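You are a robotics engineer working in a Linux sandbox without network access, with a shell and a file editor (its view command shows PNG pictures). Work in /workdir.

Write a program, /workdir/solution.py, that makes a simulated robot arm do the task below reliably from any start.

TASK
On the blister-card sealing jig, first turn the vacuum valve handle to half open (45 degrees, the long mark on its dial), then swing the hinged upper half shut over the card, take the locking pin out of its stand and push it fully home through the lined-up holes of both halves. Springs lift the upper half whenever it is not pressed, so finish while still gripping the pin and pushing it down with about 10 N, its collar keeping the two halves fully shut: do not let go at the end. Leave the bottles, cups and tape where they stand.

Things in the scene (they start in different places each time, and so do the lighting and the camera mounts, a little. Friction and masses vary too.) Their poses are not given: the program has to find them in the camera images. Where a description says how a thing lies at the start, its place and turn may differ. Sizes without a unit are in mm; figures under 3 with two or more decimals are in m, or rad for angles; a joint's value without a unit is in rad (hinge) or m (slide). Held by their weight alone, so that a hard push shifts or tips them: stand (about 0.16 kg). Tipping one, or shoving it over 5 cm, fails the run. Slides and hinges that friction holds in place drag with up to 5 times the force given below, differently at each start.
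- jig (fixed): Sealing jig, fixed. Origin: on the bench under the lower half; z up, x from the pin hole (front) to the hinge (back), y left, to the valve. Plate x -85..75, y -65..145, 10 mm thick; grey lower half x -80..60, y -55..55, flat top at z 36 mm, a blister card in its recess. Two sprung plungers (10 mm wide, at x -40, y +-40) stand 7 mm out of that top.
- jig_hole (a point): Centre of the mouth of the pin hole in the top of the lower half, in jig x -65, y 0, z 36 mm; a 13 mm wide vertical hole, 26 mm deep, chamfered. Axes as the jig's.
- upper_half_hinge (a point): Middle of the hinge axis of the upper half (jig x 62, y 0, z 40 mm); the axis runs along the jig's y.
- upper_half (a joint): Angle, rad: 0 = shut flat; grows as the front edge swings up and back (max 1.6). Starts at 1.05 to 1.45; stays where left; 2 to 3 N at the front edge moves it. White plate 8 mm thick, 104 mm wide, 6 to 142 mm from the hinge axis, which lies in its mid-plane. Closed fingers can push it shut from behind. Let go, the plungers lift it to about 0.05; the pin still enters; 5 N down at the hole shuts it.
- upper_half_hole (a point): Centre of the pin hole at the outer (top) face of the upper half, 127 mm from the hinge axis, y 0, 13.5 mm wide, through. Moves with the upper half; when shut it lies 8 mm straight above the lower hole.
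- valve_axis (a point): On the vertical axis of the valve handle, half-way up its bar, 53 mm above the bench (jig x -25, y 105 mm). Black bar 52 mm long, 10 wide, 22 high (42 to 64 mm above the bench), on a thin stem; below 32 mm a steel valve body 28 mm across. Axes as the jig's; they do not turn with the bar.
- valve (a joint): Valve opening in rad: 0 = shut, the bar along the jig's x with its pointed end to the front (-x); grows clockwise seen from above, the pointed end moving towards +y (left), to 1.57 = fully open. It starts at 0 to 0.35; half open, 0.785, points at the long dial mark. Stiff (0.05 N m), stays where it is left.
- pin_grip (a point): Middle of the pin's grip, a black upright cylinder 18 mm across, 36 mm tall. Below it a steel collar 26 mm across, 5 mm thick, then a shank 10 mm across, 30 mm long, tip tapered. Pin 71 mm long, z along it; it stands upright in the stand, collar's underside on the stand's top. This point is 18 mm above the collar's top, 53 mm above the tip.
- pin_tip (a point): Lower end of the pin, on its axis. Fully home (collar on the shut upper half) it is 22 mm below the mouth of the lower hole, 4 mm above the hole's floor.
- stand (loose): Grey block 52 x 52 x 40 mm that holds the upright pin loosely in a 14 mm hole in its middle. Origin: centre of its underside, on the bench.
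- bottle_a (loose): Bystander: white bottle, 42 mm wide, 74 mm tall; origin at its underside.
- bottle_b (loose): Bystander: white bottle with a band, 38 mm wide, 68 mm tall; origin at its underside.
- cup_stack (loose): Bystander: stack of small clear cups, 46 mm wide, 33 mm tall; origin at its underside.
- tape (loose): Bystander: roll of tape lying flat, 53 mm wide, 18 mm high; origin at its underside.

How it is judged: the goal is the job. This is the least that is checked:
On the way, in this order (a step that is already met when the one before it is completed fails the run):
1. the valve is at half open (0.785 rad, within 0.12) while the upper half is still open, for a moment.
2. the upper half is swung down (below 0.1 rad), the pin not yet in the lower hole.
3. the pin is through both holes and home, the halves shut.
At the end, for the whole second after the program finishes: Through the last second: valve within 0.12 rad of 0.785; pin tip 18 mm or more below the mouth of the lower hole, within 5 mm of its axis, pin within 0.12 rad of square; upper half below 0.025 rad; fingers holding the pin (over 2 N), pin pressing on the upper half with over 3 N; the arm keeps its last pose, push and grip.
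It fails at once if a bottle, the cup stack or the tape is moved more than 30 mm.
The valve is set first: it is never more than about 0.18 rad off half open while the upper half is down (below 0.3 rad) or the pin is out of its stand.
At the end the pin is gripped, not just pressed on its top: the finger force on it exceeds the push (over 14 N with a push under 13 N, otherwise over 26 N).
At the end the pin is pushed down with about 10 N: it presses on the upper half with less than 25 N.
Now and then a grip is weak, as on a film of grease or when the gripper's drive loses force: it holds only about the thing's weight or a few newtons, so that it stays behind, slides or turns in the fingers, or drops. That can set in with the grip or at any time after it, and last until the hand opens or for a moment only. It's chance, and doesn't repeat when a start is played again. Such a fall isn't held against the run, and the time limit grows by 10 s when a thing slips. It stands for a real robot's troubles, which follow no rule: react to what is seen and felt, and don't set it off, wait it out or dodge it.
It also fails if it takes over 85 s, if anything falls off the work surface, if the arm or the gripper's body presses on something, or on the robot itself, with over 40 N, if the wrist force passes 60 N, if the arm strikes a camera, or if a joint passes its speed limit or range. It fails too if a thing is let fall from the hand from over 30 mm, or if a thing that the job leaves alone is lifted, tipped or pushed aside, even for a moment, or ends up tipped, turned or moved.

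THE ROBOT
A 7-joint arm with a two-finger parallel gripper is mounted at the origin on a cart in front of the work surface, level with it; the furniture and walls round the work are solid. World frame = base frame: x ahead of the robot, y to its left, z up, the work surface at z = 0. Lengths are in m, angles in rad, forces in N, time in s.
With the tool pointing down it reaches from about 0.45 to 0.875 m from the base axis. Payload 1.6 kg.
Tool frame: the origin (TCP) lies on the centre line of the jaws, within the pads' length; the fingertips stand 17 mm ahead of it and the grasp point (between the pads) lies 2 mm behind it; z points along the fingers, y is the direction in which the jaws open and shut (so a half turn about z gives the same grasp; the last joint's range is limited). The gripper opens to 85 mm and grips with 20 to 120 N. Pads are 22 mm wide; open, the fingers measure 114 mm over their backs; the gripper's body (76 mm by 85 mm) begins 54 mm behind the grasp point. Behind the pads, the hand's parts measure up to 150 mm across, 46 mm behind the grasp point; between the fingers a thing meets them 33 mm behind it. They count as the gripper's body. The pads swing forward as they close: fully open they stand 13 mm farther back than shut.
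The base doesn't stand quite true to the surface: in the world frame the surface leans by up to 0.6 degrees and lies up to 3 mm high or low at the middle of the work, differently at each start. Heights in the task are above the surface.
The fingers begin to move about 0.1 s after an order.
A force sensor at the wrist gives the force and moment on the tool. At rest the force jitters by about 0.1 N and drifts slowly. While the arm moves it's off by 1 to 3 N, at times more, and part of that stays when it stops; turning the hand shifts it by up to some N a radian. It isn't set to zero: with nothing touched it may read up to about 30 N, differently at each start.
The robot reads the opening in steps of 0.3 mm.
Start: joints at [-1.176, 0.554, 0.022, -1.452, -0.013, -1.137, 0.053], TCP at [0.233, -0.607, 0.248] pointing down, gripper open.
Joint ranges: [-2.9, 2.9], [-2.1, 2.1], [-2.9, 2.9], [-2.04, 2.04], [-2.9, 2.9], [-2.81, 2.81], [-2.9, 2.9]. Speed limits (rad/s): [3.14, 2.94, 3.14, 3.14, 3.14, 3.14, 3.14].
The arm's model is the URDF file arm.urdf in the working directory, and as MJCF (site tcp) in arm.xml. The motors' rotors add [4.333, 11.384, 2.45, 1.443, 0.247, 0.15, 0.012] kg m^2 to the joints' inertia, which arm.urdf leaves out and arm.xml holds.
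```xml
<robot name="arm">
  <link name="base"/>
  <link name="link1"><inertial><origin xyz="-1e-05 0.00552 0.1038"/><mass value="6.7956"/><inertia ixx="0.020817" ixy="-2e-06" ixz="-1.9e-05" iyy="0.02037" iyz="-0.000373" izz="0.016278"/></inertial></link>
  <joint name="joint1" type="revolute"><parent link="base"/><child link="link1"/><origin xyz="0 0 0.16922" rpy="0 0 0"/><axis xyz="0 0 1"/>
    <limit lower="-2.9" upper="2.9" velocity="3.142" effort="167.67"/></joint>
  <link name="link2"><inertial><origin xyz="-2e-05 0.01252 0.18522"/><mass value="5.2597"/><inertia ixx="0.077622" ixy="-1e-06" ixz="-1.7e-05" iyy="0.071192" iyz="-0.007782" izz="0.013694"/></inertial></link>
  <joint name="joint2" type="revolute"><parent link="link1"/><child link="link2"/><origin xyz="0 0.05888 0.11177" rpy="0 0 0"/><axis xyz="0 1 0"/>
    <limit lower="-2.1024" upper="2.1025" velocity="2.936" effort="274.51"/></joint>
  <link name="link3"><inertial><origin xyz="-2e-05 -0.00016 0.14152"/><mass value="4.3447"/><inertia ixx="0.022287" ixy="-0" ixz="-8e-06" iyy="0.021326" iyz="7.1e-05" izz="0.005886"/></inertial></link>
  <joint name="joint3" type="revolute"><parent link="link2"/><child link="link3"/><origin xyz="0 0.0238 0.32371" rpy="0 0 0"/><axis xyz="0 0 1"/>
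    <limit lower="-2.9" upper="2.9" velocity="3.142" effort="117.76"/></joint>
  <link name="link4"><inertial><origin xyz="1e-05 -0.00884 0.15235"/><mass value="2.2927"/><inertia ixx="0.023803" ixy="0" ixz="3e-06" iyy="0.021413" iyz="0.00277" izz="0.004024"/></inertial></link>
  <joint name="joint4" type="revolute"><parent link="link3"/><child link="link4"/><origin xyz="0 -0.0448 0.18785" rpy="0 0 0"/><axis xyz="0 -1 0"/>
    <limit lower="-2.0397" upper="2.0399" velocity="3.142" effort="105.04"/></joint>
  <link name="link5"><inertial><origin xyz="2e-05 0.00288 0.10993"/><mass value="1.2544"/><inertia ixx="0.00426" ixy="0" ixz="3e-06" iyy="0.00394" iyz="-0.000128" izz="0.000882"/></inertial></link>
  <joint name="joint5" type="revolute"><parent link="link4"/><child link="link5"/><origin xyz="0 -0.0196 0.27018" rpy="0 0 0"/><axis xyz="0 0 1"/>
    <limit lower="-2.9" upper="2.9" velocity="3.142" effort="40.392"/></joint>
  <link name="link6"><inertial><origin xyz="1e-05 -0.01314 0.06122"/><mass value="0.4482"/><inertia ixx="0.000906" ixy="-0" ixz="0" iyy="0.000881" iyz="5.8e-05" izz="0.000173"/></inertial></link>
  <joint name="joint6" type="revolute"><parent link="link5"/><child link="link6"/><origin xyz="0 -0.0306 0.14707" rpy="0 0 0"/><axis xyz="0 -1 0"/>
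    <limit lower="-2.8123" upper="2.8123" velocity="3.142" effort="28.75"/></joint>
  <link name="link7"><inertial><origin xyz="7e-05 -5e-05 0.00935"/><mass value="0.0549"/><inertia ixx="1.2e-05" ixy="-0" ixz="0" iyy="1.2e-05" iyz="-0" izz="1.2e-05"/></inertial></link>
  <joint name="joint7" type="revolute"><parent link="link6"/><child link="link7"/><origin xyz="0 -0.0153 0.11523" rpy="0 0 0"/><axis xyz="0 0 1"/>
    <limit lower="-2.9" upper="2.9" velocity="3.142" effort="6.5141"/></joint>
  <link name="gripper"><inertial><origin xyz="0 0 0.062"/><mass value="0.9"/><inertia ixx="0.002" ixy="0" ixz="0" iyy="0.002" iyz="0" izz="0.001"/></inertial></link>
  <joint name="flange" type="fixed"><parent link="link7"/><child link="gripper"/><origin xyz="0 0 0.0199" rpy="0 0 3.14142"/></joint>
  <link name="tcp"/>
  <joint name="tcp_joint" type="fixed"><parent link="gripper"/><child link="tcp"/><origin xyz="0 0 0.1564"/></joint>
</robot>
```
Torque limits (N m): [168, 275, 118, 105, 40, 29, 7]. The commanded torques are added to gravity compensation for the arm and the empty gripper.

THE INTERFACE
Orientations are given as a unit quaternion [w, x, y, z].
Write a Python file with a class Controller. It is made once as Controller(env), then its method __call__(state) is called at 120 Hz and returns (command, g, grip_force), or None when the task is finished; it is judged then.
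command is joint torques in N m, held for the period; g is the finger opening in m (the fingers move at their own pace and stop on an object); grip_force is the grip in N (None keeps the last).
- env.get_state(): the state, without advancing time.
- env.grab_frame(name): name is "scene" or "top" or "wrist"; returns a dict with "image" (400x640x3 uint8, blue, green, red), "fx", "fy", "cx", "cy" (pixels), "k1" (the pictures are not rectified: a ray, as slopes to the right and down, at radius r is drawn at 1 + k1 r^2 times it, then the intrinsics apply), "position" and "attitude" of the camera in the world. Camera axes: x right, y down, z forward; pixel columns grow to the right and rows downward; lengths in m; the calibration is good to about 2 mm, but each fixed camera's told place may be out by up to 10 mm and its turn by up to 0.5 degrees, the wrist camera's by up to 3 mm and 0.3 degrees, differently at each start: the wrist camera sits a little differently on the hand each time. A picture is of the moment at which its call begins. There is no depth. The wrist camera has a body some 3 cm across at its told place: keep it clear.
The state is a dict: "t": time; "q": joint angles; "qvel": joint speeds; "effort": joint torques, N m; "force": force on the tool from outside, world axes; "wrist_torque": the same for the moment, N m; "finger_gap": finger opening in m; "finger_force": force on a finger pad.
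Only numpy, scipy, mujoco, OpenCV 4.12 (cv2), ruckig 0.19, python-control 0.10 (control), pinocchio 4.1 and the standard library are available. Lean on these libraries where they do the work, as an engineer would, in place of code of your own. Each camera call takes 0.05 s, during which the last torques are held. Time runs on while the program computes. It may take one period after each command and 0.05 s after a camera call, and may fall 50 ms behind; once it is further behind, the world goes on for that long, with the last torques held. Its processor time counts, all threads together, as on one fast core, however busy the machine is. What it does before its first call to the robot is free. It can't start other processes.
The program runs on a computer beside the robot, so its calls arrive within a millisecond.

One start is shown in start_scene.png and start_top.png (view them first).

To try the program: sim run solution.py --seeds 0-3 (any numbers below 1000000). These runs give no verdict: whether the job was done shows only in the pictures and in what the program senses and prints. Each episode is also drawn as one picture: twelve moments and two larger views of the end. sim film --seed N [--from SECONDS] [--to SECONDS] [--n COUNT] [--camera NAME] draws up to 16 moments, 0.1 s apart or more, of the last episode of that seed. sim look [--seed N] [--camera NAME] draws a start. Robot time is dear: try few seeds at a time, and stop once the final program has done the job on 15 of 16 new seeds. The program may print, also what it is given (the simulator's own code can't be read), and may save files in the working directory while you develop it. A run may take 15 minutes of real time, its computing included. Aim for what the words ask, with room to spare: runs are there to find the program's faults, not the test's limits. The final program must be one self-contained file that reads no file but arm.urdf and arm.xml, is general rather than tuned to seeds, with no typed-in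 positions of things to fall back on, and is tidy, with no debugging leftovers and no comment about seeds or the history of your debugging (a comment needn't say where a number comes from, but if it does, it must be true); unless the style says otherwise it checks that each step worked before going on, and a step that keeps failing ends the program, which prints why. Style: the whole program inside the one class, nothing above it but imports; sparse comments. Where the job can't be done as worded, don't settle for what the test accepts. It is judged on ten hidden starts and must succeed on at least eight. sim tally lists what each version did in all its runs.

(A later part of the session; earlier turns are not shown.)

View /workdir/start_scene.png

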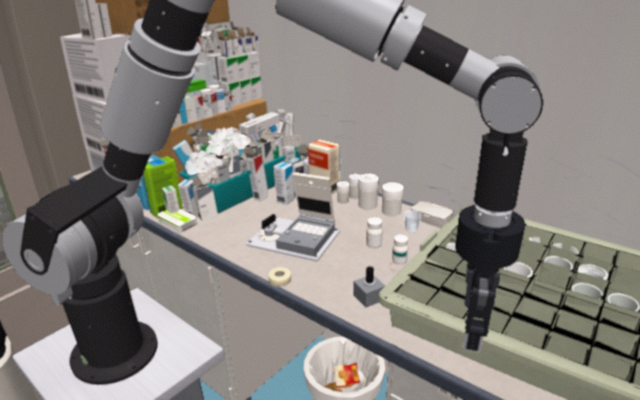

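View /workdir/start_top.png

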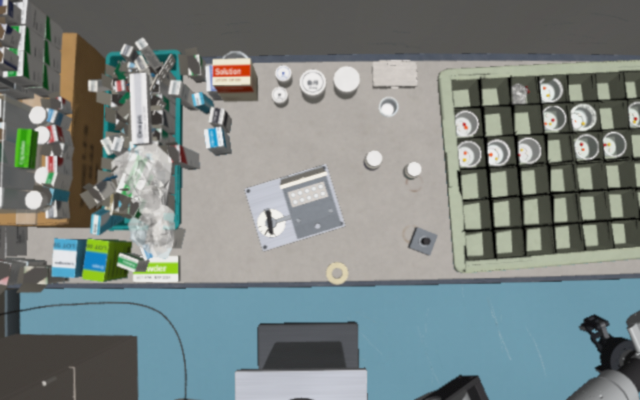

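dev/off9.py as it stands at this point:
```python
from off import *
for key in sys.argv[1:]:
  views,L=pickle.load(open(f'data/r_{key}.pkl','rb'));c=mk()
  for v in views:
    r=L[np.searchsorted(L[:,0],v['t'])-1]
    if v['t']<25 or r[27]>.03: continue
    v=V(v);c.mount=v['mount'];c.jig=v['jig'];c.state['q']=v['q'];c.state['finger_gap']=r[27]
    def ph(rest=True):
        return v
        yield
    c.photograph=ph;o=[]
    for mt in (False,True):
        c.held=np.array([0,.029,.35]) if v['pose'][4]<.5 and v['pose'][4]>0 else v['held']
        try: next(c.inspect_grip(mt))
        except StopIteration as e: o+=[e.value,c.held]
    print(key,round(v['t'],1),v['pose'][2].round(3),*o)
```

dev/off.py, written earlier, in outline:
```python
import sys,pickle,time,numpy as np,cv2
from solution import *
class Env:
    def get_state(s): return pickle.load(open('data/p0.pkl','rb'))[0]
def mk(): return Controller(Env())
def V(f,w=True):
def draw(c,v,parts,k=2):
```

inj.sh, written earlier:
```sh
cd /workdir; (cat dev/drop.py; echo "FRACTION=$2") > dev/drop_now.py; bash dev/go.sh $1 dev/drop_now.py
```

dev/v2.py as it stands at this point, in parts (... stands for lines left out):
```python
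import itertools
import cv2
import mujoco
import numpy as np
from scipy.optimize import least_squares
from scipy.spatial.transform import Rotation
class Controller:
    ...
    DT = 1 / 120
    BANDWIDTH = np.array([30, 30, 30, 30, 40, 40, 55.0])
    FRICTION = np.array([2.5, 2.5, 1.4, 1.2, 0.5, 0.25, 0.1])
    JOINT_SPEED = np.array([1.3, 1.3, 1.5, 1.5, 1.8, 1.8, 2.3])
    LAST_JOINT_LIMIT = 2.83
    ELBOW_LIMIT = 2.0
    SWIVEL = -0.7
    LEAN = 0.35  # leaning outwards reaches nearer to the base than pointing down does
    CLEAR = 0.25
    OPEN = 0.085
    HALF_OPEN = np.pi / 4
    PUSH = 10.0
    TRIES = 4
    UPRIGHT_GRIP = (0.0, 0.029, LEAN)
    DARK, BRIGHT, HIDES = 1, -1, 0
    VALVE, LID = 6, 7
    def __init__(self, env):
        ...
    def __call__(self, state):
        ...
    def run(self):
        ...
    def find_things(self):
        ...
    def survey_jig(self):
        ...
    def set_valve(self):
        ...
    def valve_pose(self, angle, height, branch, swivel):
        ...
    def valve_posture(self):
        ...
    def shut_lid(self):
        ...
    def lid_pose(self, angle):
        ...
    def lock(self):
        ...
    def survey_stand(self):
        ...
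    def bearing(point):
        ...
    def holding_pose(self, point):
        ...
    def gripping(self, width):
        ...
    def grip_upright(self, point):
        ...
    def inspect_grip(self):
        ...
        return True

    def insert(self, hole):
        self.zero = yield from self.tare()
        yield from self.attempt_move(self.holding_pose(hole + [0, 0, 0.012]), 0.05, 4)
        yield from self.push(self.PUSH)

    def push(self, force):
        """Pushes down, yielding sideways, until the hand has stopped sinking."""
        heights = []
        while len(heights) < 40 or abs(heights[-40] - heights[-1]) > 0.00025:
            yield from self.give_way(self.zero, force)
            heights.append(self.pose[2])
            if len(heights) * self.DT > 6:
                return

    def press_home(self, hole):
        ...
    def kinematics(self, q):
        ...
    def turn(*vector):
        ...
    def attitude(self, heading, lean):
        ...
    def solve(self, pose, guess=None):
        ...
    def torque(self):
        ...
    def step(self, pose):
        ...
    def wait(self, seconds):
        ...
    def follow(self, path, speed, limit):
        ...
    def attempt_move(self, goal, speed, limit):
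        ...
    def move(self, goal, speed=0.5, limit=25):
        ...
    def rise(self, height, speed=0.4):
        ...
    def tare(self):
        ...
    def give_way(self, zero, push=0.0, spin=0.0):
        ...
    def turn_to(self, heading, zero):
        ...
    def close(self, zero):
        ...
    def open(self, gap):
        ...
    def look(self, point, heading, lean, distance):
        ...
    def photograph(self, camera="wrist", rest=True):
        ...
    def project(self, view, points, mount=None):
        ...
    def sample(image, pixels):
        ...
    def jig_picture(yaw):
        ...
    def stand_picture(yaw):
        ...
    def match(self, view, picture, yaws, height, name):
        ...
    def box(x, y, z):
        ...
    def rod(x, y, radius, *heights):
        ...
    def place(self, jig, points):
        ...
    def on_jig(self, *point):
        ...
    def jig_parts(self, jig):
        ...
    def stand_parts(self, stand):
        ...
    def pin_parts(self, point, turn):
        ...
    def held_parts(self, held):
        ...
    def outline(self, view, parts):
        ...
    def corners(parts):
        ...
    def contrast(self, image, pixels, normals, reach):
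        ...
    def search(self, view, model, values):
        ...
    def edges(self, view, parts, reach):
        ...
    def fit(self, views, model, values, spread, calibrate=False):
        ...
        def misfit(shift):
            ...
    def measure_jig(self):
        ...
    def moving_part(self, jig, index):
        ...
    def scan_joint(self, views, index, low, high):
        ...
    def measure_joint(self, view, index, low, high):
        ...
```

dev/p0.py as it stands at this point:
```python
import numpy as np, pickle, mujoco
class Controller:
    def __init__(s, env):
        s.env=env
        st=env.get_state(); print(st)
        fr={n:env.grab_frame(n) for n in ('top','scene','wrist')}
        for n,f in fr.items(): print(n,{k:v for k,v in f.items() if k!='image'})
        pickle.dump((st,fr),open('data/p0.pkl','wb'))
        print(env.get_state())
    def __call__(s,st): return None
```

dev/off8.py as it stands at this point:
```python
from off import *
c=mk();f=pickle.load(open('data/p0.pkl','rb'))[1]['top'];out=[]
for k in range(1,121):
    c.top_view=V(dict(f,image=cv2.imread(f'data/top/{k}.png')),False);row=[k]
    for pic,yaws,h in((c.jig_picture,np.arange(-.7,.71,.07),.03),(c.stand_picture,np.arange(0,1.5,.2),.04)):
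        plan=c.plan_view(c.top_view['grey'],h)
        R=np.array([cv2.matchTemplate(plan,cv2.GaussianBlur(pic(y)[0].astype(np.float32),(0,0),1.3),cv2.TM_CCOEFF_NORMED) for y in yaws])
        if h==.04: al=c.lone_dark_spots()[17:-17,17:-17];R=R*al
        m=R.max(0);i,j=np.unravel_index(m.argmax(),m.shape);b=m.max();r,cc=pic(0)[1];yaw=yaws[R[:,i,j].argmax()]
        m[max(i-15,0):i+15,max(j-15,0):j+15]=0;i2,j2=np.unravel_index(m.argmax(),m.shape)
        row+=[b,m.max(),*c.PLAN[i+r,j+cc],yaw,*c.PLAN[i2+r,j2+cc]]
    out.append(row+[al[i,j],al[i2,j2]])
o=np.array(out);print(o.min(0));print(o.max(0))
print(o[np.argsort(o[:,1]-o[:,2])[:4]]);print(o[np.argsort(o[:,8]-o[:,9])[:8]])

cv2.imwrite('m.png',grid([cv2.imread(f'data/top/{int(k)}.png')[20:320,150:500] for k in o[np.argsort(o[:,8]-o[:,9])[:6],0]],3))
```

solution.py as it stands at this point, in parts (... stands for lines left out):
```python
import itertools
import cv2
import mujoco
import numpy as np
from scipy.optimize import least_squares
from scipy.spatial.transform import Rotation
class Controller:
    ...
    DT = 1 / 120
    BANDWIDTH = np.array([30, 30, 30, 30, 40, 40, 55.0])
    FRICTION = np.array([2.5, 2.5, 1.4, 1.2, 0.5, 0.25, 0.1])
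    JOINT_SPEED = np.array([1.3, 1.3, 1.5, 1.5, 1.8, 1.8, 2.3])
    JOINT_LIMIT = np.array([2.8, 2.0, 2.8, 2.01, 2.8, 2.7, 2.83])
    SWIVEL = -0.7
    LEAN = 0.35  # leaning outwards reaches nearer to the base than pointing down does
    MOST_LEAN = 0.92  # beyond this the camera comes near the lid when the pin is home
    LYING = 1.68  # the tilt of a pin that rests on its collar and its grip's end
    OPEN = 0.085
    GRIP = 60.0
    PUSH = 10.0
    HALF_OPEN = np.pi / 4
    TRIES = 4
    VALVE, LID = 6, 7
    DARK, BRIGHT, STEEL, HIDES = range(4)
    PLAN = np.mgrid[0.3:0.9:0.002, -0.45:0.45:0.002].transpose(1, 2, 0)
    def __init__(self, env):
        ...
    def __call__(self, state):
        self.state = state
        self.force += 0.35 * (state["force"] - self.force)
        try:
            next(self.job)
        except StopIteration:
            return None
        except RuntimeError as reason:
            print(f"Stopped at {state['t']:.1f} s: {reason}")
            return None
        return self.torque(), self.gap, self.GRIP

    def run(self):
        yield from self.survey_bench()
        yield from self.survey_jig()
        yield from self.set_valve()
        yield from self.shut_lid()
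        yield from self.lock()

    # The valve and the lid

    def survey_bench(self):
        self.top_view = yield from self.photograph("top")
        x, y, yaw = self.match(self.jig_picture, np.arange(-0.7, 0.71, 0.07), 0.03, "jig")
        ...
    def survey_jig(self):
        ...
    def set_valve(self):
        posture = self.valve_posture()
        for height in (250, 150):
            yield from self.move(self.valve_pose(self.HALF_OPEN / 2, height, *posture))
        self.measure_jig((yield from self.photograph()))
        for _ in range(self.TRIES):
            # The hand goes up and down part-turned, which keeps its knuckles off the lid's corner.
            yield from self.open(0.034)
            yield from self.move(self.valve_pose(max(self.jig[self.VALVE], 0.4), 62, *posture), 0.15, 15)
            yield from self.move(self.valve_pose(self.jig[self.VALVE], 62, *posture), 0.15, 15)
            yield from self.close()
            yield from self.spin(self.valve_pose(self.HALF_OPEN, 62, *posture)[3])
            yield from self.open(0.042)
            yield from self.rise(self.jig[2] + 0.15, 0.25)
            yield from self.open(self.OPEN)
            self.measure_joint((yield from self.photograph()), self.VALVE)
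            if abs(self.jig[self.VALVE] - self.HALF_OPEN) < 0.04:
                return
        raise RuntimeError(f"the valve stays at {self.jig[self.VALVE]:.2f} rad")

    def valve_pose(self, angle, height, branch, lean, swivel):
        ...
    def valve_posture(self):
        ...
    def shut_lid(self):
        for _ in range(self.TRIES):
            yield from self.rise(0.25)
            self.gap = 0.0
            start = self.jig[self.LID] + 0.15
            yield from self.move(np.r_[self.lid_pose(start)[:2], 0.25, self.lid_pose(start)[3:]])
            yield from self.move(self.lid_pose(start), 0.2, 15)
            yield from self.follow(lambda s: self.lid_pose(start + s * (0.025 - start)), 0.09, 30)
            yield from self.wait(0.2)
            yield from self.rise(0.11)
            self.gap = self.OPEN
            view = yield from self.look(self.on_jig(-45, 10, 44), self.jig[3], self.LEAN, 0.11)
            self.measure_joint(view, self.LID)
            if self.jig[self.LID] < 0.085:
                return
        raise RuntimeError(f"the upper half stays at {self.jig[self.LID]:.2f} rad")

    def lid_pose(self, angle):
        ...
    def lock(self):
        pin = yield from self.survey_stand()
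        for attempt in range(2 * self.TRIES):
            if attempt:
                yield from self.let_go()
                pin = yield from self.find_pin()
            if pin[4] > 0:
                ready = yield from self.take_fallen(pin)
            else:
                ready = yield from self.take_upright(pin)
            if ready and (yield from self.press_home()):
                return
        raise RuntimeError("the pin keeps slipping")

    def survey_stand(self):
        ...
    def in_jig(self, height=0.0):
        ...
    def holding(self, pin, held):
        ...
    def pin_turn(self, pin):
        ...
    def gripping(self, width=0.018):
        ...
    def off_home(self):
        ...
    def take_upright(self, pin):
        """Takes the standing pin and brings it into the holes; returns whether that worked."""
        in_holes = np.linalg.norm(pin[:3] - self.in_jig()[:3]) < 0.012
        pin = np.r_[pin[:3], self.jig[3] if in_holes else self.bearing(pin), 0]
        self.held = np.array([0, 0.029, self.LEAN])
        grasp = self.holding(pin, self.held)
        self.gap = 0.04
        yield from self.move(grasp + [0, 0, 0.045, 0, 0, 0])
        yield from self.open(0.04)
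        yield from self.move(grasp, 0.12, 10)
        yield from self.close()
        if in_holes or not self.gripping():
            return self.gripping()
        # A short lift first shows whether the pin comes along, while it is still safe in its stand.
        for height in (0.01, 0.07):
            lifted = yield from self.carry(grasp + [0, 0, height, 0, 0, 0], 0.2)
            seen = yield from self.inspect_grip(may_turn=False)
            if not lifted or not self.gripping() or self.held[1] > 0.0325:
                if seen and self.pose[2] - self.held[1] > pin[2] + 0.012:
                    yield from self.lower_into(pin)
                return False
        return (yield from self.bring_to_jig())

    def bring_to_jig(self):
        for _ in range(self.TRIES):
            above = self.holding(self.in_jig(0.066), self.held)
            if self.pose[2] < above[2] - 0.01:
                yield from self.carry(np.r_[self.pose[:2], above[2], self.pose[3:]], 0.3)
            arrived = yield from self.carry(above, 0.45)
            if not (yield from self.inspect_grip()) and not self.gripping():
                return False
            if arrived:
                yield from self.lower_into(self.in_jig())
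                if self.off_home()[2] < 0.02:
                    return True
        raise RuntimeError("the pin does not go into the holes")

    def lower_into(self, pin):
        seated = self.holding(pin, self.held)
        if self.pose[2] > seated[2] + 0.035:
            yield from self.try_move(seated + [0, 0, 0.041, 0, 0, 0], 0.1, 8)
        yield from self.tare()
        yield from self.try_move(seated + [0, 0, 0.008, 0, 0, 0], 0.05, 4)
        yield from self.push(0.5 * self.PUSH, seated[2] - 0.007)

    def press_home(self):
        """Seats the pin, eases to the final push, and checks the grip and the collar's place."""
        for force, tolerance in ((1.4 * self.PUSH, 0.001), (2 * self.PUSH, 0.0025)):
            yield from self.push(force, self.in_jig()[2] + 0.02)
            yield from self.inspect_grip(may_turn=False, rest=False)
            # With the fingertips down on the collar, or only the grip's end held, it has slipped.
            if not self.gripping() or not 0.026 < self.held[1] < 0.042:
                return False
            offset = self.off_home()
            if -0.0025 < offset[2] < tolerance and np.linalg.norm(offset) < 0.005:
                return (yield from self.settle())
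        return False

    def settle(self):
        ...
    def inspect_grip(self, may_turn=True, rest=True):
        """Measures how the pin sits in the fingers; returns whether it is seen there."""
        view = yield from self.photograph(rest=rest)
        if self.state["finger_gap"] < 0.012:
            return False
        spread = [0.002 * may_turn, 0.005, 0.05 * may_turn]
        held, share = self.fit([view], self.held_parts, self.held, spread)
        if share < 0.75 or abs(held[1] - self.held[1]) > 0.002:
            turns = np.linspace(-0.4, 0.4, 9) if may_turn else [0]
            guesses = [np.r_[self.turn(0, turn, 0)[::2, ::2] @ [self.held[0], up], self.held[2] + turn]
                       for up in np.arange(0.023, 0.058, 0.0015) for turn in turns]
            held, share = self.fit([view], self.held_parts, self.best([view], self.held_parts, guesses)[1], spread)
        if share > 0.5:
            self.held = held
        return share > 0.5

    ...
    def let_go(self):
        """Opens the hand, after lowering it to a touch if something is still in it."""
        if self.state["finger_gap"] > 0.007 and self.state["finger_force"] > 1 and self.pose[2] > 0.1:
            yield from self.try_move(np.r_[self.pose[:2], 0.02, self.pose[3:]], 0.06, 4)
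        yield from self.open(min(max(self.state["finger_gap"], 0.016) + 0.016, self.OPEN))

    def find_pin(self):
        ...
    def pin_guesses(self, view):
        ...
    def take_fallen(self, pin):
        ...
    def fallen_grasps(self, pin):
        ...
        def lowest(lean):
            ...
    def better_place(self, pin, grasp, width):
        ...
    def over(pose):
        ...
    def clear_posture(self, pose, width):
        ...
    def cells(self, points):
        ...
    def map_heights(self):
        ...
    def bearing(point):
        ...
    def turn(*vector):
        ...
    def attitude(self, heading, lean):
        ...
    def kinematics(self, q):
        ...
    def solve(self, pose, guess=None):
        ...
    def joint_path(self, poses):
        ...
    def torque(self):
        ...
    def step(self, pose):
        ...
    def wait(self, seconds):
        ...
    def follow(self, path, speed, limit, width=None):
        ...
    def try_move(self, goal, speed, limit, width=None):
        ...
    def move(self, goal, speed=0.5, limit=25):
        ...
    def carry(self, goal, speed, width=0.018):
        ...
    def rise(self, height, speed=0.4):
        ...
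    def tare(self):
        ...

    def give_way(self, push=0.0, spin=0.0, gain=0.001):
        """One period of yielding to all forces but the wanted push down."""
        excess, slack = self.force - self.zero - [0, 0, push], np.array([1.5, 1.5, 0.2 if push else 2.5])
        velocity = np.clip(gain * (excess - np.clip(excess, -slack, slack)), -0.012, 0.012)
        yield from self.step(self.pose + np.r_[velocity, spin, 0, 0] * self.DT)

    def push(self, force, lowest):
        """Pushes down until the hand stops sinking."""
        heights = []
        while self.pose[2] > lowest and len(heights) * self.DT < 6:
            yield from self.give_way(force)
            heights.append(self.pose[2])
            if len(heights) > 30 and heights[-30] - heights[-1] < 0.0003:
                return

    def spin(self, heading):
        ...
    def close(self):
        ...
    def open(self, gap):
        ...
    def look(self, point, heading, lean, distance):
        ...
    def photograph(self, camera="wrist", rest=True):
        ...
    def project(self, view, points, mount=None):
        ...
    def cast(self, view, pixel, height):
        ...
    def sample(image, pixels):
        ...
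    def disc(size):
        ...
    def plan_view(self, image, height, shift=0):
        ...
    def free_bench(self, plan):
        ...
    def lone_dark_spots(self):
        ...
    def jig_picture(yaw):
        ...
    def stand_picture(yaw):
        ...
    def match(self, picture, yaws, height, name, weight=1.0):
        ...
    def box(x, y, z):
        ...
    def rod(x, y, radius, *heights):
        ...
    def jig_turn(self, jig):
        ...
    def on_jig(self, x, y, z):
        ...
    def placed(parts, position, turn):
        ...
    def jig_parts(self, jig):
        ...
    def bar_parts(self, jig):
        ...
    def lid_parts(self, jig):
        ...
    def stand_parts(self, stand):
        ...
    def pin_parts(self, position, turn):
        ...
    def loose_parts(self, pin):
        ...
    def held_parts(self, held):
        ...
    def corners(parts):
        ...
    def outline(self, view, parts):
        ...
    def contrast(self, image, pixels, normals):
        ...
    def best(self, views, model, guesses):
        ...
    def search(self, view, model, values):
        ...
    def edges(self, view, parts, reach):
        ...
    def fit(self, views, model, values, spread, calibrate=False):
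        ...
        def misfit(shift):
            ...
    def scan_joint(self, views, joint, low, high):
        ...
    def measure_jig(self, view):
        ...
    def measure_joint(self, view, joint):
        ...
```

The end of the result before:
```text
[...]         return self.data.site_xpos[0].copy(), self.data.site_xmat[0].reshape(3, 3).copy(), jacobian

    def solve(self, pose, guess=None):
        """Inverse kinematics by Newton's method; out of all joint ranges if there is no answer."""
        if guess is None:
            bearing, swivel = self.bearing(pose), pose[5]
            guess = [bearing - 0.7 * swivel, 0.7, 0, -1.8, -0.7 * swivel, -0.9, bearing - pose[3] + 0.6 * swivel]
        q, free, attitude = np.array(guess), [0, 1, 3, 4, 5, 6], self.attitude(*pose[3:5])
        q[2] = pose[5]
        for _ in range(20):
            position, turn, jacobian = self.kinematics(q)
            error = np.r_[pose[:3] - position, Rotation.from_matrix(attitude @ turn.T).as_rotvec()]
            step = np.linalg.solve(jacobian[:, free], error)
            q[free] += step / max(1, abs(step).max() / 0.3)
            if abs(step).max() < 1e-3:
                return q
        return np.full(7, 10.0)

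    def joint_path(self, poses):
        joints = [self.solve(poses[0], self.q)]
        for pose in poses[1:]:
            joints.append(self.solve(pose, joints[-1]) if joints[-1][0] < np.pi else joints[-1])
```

```bash
cd /workdir; python - <<'E'
s=open('solution.py').read()
def rep(a,b,n=1):
    global s
    assert s.count(a)>=1,a
    s=s.replace(a,b)
a=s.index("        spread = [0.002 * may_turn");b=s.index("        if share > 0.5:\n            self.held")
s=s[:a]+'''        for turns in ([0], np.linspace(-0.4, 0.4, 9)):
            guesses = [np.r_[self.turn(0, turn, 0)[::2, ::2] @ [self.held[0], up], self.held[2] + turn]
                       for up in np.arange(0.0215, 0.058, 0.0015) for turn in turns]
            _, held = self.best([view], self.held_parts, guesses)
            held, share = self.fit([view], self.held_parts, held, [0.002 * may_turn, 0.005, 0.05 * may_turn])
            if share > 0.7 or not may_turn:
                break
'''+s[b:]
rep('''            seen = yield from self.inspect_grip(may_turn=False)
            if not lifted or not self.gripping() or self.held[1] > 0.0325:
                if seen and self.pose[2] - self.held[1] > pin[2] + 0.012:
                    yield from self.lower_into(pin)
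                return False
''','''            yield from self.inspect_grip(may_turn=False)
            if not lifted or not self.gripping() or self.held[1] > 0.0325:
                return False
''')
rep("yield from self.lower_into(self.in_jig())","yield from self.insert()")
rep('''    def lower_into(self, pin):
        seated = self.holding(pin, self.held)
        if self.pose[2] > seated[2] + 0.035:
            yield from self.try_move(seated + [0, 0, 0.041, 0, 0, 0], 0.1, 8)
        yield from self.tare()
        yield from self.try_move(seated + [0, 0, 0.008, 0, 0, 0], 0.05, 4)
        yield from self.push(0.5 * self.PUSH, seated[2] - 0.007)
''','''    def insert(self):
        yield from self.try_move(self.holding(self.in_jig(0.041), self.held), 0.1, 8)
        yield from self.tare()
        yield from self.try_move(self.holding(self.in_jig(0.008), self.held), 0.05, 4)
        yield from self.push(0.5 * self.PUSH)
''')
rep("yield from self.push(force, self.in_jig()[2] + 0.02)","yield from self.push(force)")
rep('''    def push(self, force, lowest):
        """Pushes down until the hand stops sinking."""
        heights = []
''','''    def push(self, force):
        """Pushes down until the hand stops sinking, or its fingertips are down at the lid."""
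        heights, lowest = [], self.in_jig()[2] + 0.02
''')
rep('''        if self.state["finger_gap"] > 0.007 and self.state["finger_force"] > 1 and self.pose[2] > 0.1:
            yield from self.try_move(np.r_[self.pose[:2], 0.02, self.pose[3:]], 0.06, 4)
''','''        if self.state["finger_gap"] > 0.007 and self.state["finger_force"] > 1:
            yield from self.try_move(np.r_[self.pose[:2], self.stand[2] + 0.01, self.pose[3:]], 0.06, 5)
''')
rep("start = self.jig[self.LID] + 0.15","start = min(self.jig[self.LID] + 0.25, 1.58)")
rep('''                pin = yield from self.find_pin()
''','''                pin = yield from self.find_pin()
                self.report("taking the pin again, " + ("lying" if pin[4] else "standing"))
''')
rep('''            print(f"Stopped at {state['t']:.1f} s: {reason}")
''','''            self.report(f"stopped, {reason}")
''')
rep('''        yield from self.lock()
''','''        yield from self.lock()
        self.report(f"done, the collar {1000 * self.off_home()[2]:.1f} mm above home, "
                    f"push {self.force[2] - self.zero[2]:.1f} N, grip {self.state['finger_force']:.0f} N")

    def report(self, text):
        print(f"{self.state['t']:.1f} s: {text}")
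''')
rep('''            if abs(self.jig[self.VALVE] - self.HALF_OPEN) < 0.04:''','''            self.report(f"valve at {self.jig[self.VALVE]:.3f} rad")
            if abs(self.jig[self.VALVE] - self.HALF_OPEN) < 0.04:''')
rep('''            if self.jig[self.LID] < 0.085:''','''            self.report(f"upper half at {self.jig[self.LID]:.3f} rad")
            if self.jig[self.LID] < 0.085:''')
rep('''raise RuntimeError(f"the valve stays at {self.jig[self.VALVE]:.2f} rad")''','''raise RuntimeError("the valve does not come to half open")''')
rep('''raise RuntimeError(f"the upper half stays at {self.jig[self.LID]:.2f} rad")''','''raise RuntimeError("the upper half does not come down")''')
open('solution.py','w').write(s)
E
python dev/off9.py 4848_83 3216_2 9570 | cut -c1-110
cat > dev/off10.py <<'E'
from off import *
c=mk();f=pickle.load(open('data/p0.pkl','rb'))[1]['top'];o=[]
for k in range(1,121):
    c.top_view=V(dict(f,image=cv2.imread(f'data/top/{k}.png')),False)
    x,y,yaw=c.match(c.jig_picture,np.arange(-.7,.71,.07),.03,'');c.jig=np.array([x+.025,y,0,yaw,0,0,0,0]);v=c.on_jig(-25,105,0)
    o.append([k,np.hypot(*v[:2]),yaw,v[0],v[1],*c.valve_posture()])
o=np.array(o);print(o[np.argsort(o[:,1])[:6]]);print(o[np.argsort(-o[:,4])[:6]]);print(o[o[:,5]<0])
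E
python dev/off10.py; bash dev/inj.sh 5 0.3
```

```text
4848_83 27.3 0.079 True [0.     0.0382 0.35  ] True [0.022  0.0443 0.6631]
4848_83 32.7 0.078 True [0.     0.0284 0.35  ] True [0.0021 0.03   0.2606]
4848_83 33.5 0.138 True [0.     0.0285 0.35  ] True [0.0007 0.0289 0.3757]
4848_83 34.9 0.139 True [0.     0.0286 0.35  ] True [0.0003 0.0286 0.3681]
4848_83 37.4 0.137 False [0.    0.029 0.35 ] False [0.    0.029 0.35 ]
4848_83 43.3 0.065 True [0.     0.0224 0.35  ] True [0.0001 0.0226 0.3465]
4848_83 48.8 0.071 True [0.    0.028 0.35 ] True [0.     0.0281 0.3456]
3216_2 27.9 0.142 True [0.     0.0286 0.35  ] True [0.0004 0.0289 0.3588]
3216_2 28.9 0.142 False [0.    0.029 0.35 ] False [0.    0.029 0.35 ]
3216_2 36.3 0.14 True [0.0125 0.0284 0.92  ] True [0.0116 0.028  0.9283]
3216_2 40.1 0.14 True [0.0116 0.0281 0.9283] True [0.0112 0.0279 0.9317]
3216_2 44.1 0.075 True [0.0112 0.0277 0.93  ] True [0.0117 0.0281 0.9105]
9570 27.7 0.143 True [0.     0.0287 0.35  ] True [0.0008 0.0292 0.3717]
9570 29.4 0.12 True [0.     0.0287 0.35  ] True [0.0008 0.0292 0.371 ]
9570 34.0 0.081 True [0.    0.034 0.35 ] True [0.     0.0339 0.3553]
[[107.       0.4701   0.07     0.4387   0.169    3.1416   0.      -0.4   ]
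 [ 26.       0.4735   0.07     0.4467   0.157    3.1416   0.      -0.35  ]
 [ 44.       0.4759   0.21     0.4727   0.0555   3.1416   0.      -0.3   ]
 [ 70.       0.4799   0.21     0.4627   0.1275   3.1416   0.      -0.3   ]
 [ 45.       0.4811   0.14     0.4796   0.0385   3.1416   0.      -0.25  ]
 [ 99.       0.483    0.21     0.4727   0.0995   3.1416   0.      -0.25  ]]
[[58.      0.544  -0.21    0.4984  0.2179  3.1416  0.      0.    ]
 [72.      0.5761 -0.35    0.5375  0.2072  3.1416  0.      0.    ]
 [59.      0.514  -0.14    0.4729  0.2015  3.1416  0.      0.    ]
 [28.      0.6296 -0.42    0.597   0.2001  3.1416  0.      0.    ]
 [55.      0.6109 -0.28    0.578   0.1978  3.1416  0.      0.    ]
 [87.      0.5664 -0.07    0.5334  0.1905  3.1416  0.      0.    ]]
[]
seed 5: ran (60.7 s, 0.78 s of it while the program computed)
  peaks (forces smoothed over 0.04 s; joint_speed as a share of its limit): {'wrist_N': 20.66, 'joint_speed': 0.7}
  printed:
    key 9798_85
    6.0 posture [3.1416 0.     0.    ]
    7.9 fit 4 [ 0.5814  0.0647  0.0001 -0.1278  0.0102 -0.0019  0.3047  1.4062] 0.96 [-0.0011  0.0022 -0.0005  0.002   0.0011 -0.0028]
    13.9 fit 1 [0.782  1.4062] 0.91 
    13.9 s: valve at 0.782 rad
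    22.8 fit 1 [0.782  0.0323] 1.0 
    22.8 s: upper half at 0.032 rad
    24.2 fit 1 [ 0.4551 -0.2295 -0.0031  1.0262 -0.0002 -0.0004] 0.98 
    25.0 fit 2 [ 0.4552 -0.2294 -0.0026  1.0282 -0.0001 -0.0003] 1.0 
    27.8 best held_parts 25 0.52 [0.    0.029 0.35 ]
    27.8 fit 1 [0.     0.0285 0.35  ] 0.82 
    28.6 best held_parts 25 0.61 [0.    0.029 0.35 ]
    28.6 fit 1 [0.     0.0285 0.35  ] 0.9 
    29.1 DROP [ 0.4743 -0.1359  0.1371 -0.3618  0.35   -0.7   ]
    29.5 best held_parts 25 0.04 [0.     0.0485 0.35  ]
    29.5 fit 1 [0.0006 0.0464 0.38  ] 0.18 
    29.5 best held_parts 225 0.11 [0.0206 0.0488 0.75  ]
    29.5 fit 1 [0.0207 0.0505 0.7231] 0.24 
    31.1 best loose_parts 83 0.54 [ 0.4906 -0.1133  0.0103  4.8695  1.68  ]
    31.1 fit 1 [ 0.4914 -0.1133  0.0132  4.8536  1.6469] 0.97 
    31.1 best loose_parts 1 0.55 [ 0.4914 -0.1133  0.0132  4.8536  1.6469]
    32.0 fit 2 [ 0.4917 -0.1137  0.0138  4.866   1.6825] 0.98 
    32.0 s: taking the pin again, lying
    32.0 posture [ 0.4878 -0.0882  0.021  -1.4172  0.     -0.7   ] 0.018
    32.0 posture [ 0.4904 -0.1039  0.0174  1.74    0.     -0.7   ] 0.018
    32.0 posture [ 0.4911 -0.1083  0.0203  1.74   -0.7625  0.2   ] 0.018
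    43.9 best loose_parts 243 0.55 [ 0.4856 -0.0789  0.0103  1.7279  1.68  ]
    43.9 fit 1 [ 0.4855 -0.0784  0.0117  1.7266  1.7334] 0.93 
    43.9 best loose_parts 1 0.56 [ 0.4855 -0.0784  0.0117  1.7266  1.7334]
    44.9 fit 2 [ 0.4859 -0.0788  0.0129  1.7459  1.6844] 0.95 
    44.9 s: taking the pin again, lying
    44.9 posture [ 0.4912 -0.1086  0.023   1.7459 -0.7644  0.2   ] 0.018
    50.2 best held_parts 25 0.36 [0.0135 0.029  0.92  ]
    50.2 fit 1 [0.0115 0.0278 0.9131] 0.91 
    54.2 best held_parts 25 0.53 [0.0115 0.0275 0.9131]
    54.2 fit 1 [0.0119 0.0281 0.9126] 0.91 
    56.9 off home [ 0.3521 -0.1445  6.1543]
    58.0 best held_parts 25 0.73 [0.0119 0.0275 0.9126]
    58.0 fit 1 [0.0119 0.0278 0.9126] 1.0 
    58.0 off home [ 0.6202 -0.1156  1.3864]
    58.4 best held_parts 25 0.74 [0.0119 0.0275 0.9126]
    58.4 fit 1 [0.0119 0.0278 0.9126] 1.0 
    58.4 off home [ 0.6914 -0.1315  1.1569]
    59.4 off home [ 1.2577 -0.0456  1.4473]
    59.4 s: done, the collar 1.4 mm above home, push 9.6 N, grip 59 N
    WEAK 29.2167 29.5167 0.0
    59.4 end z 29.2 dxy [13.1076 -1.5679] F [ 0.1321 -2.0947  9.5779] gap 0.014839999999999999 ff 59.2
seed 5 drawn, picture: /workdir/pics/film_14_5.png
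1 run
```

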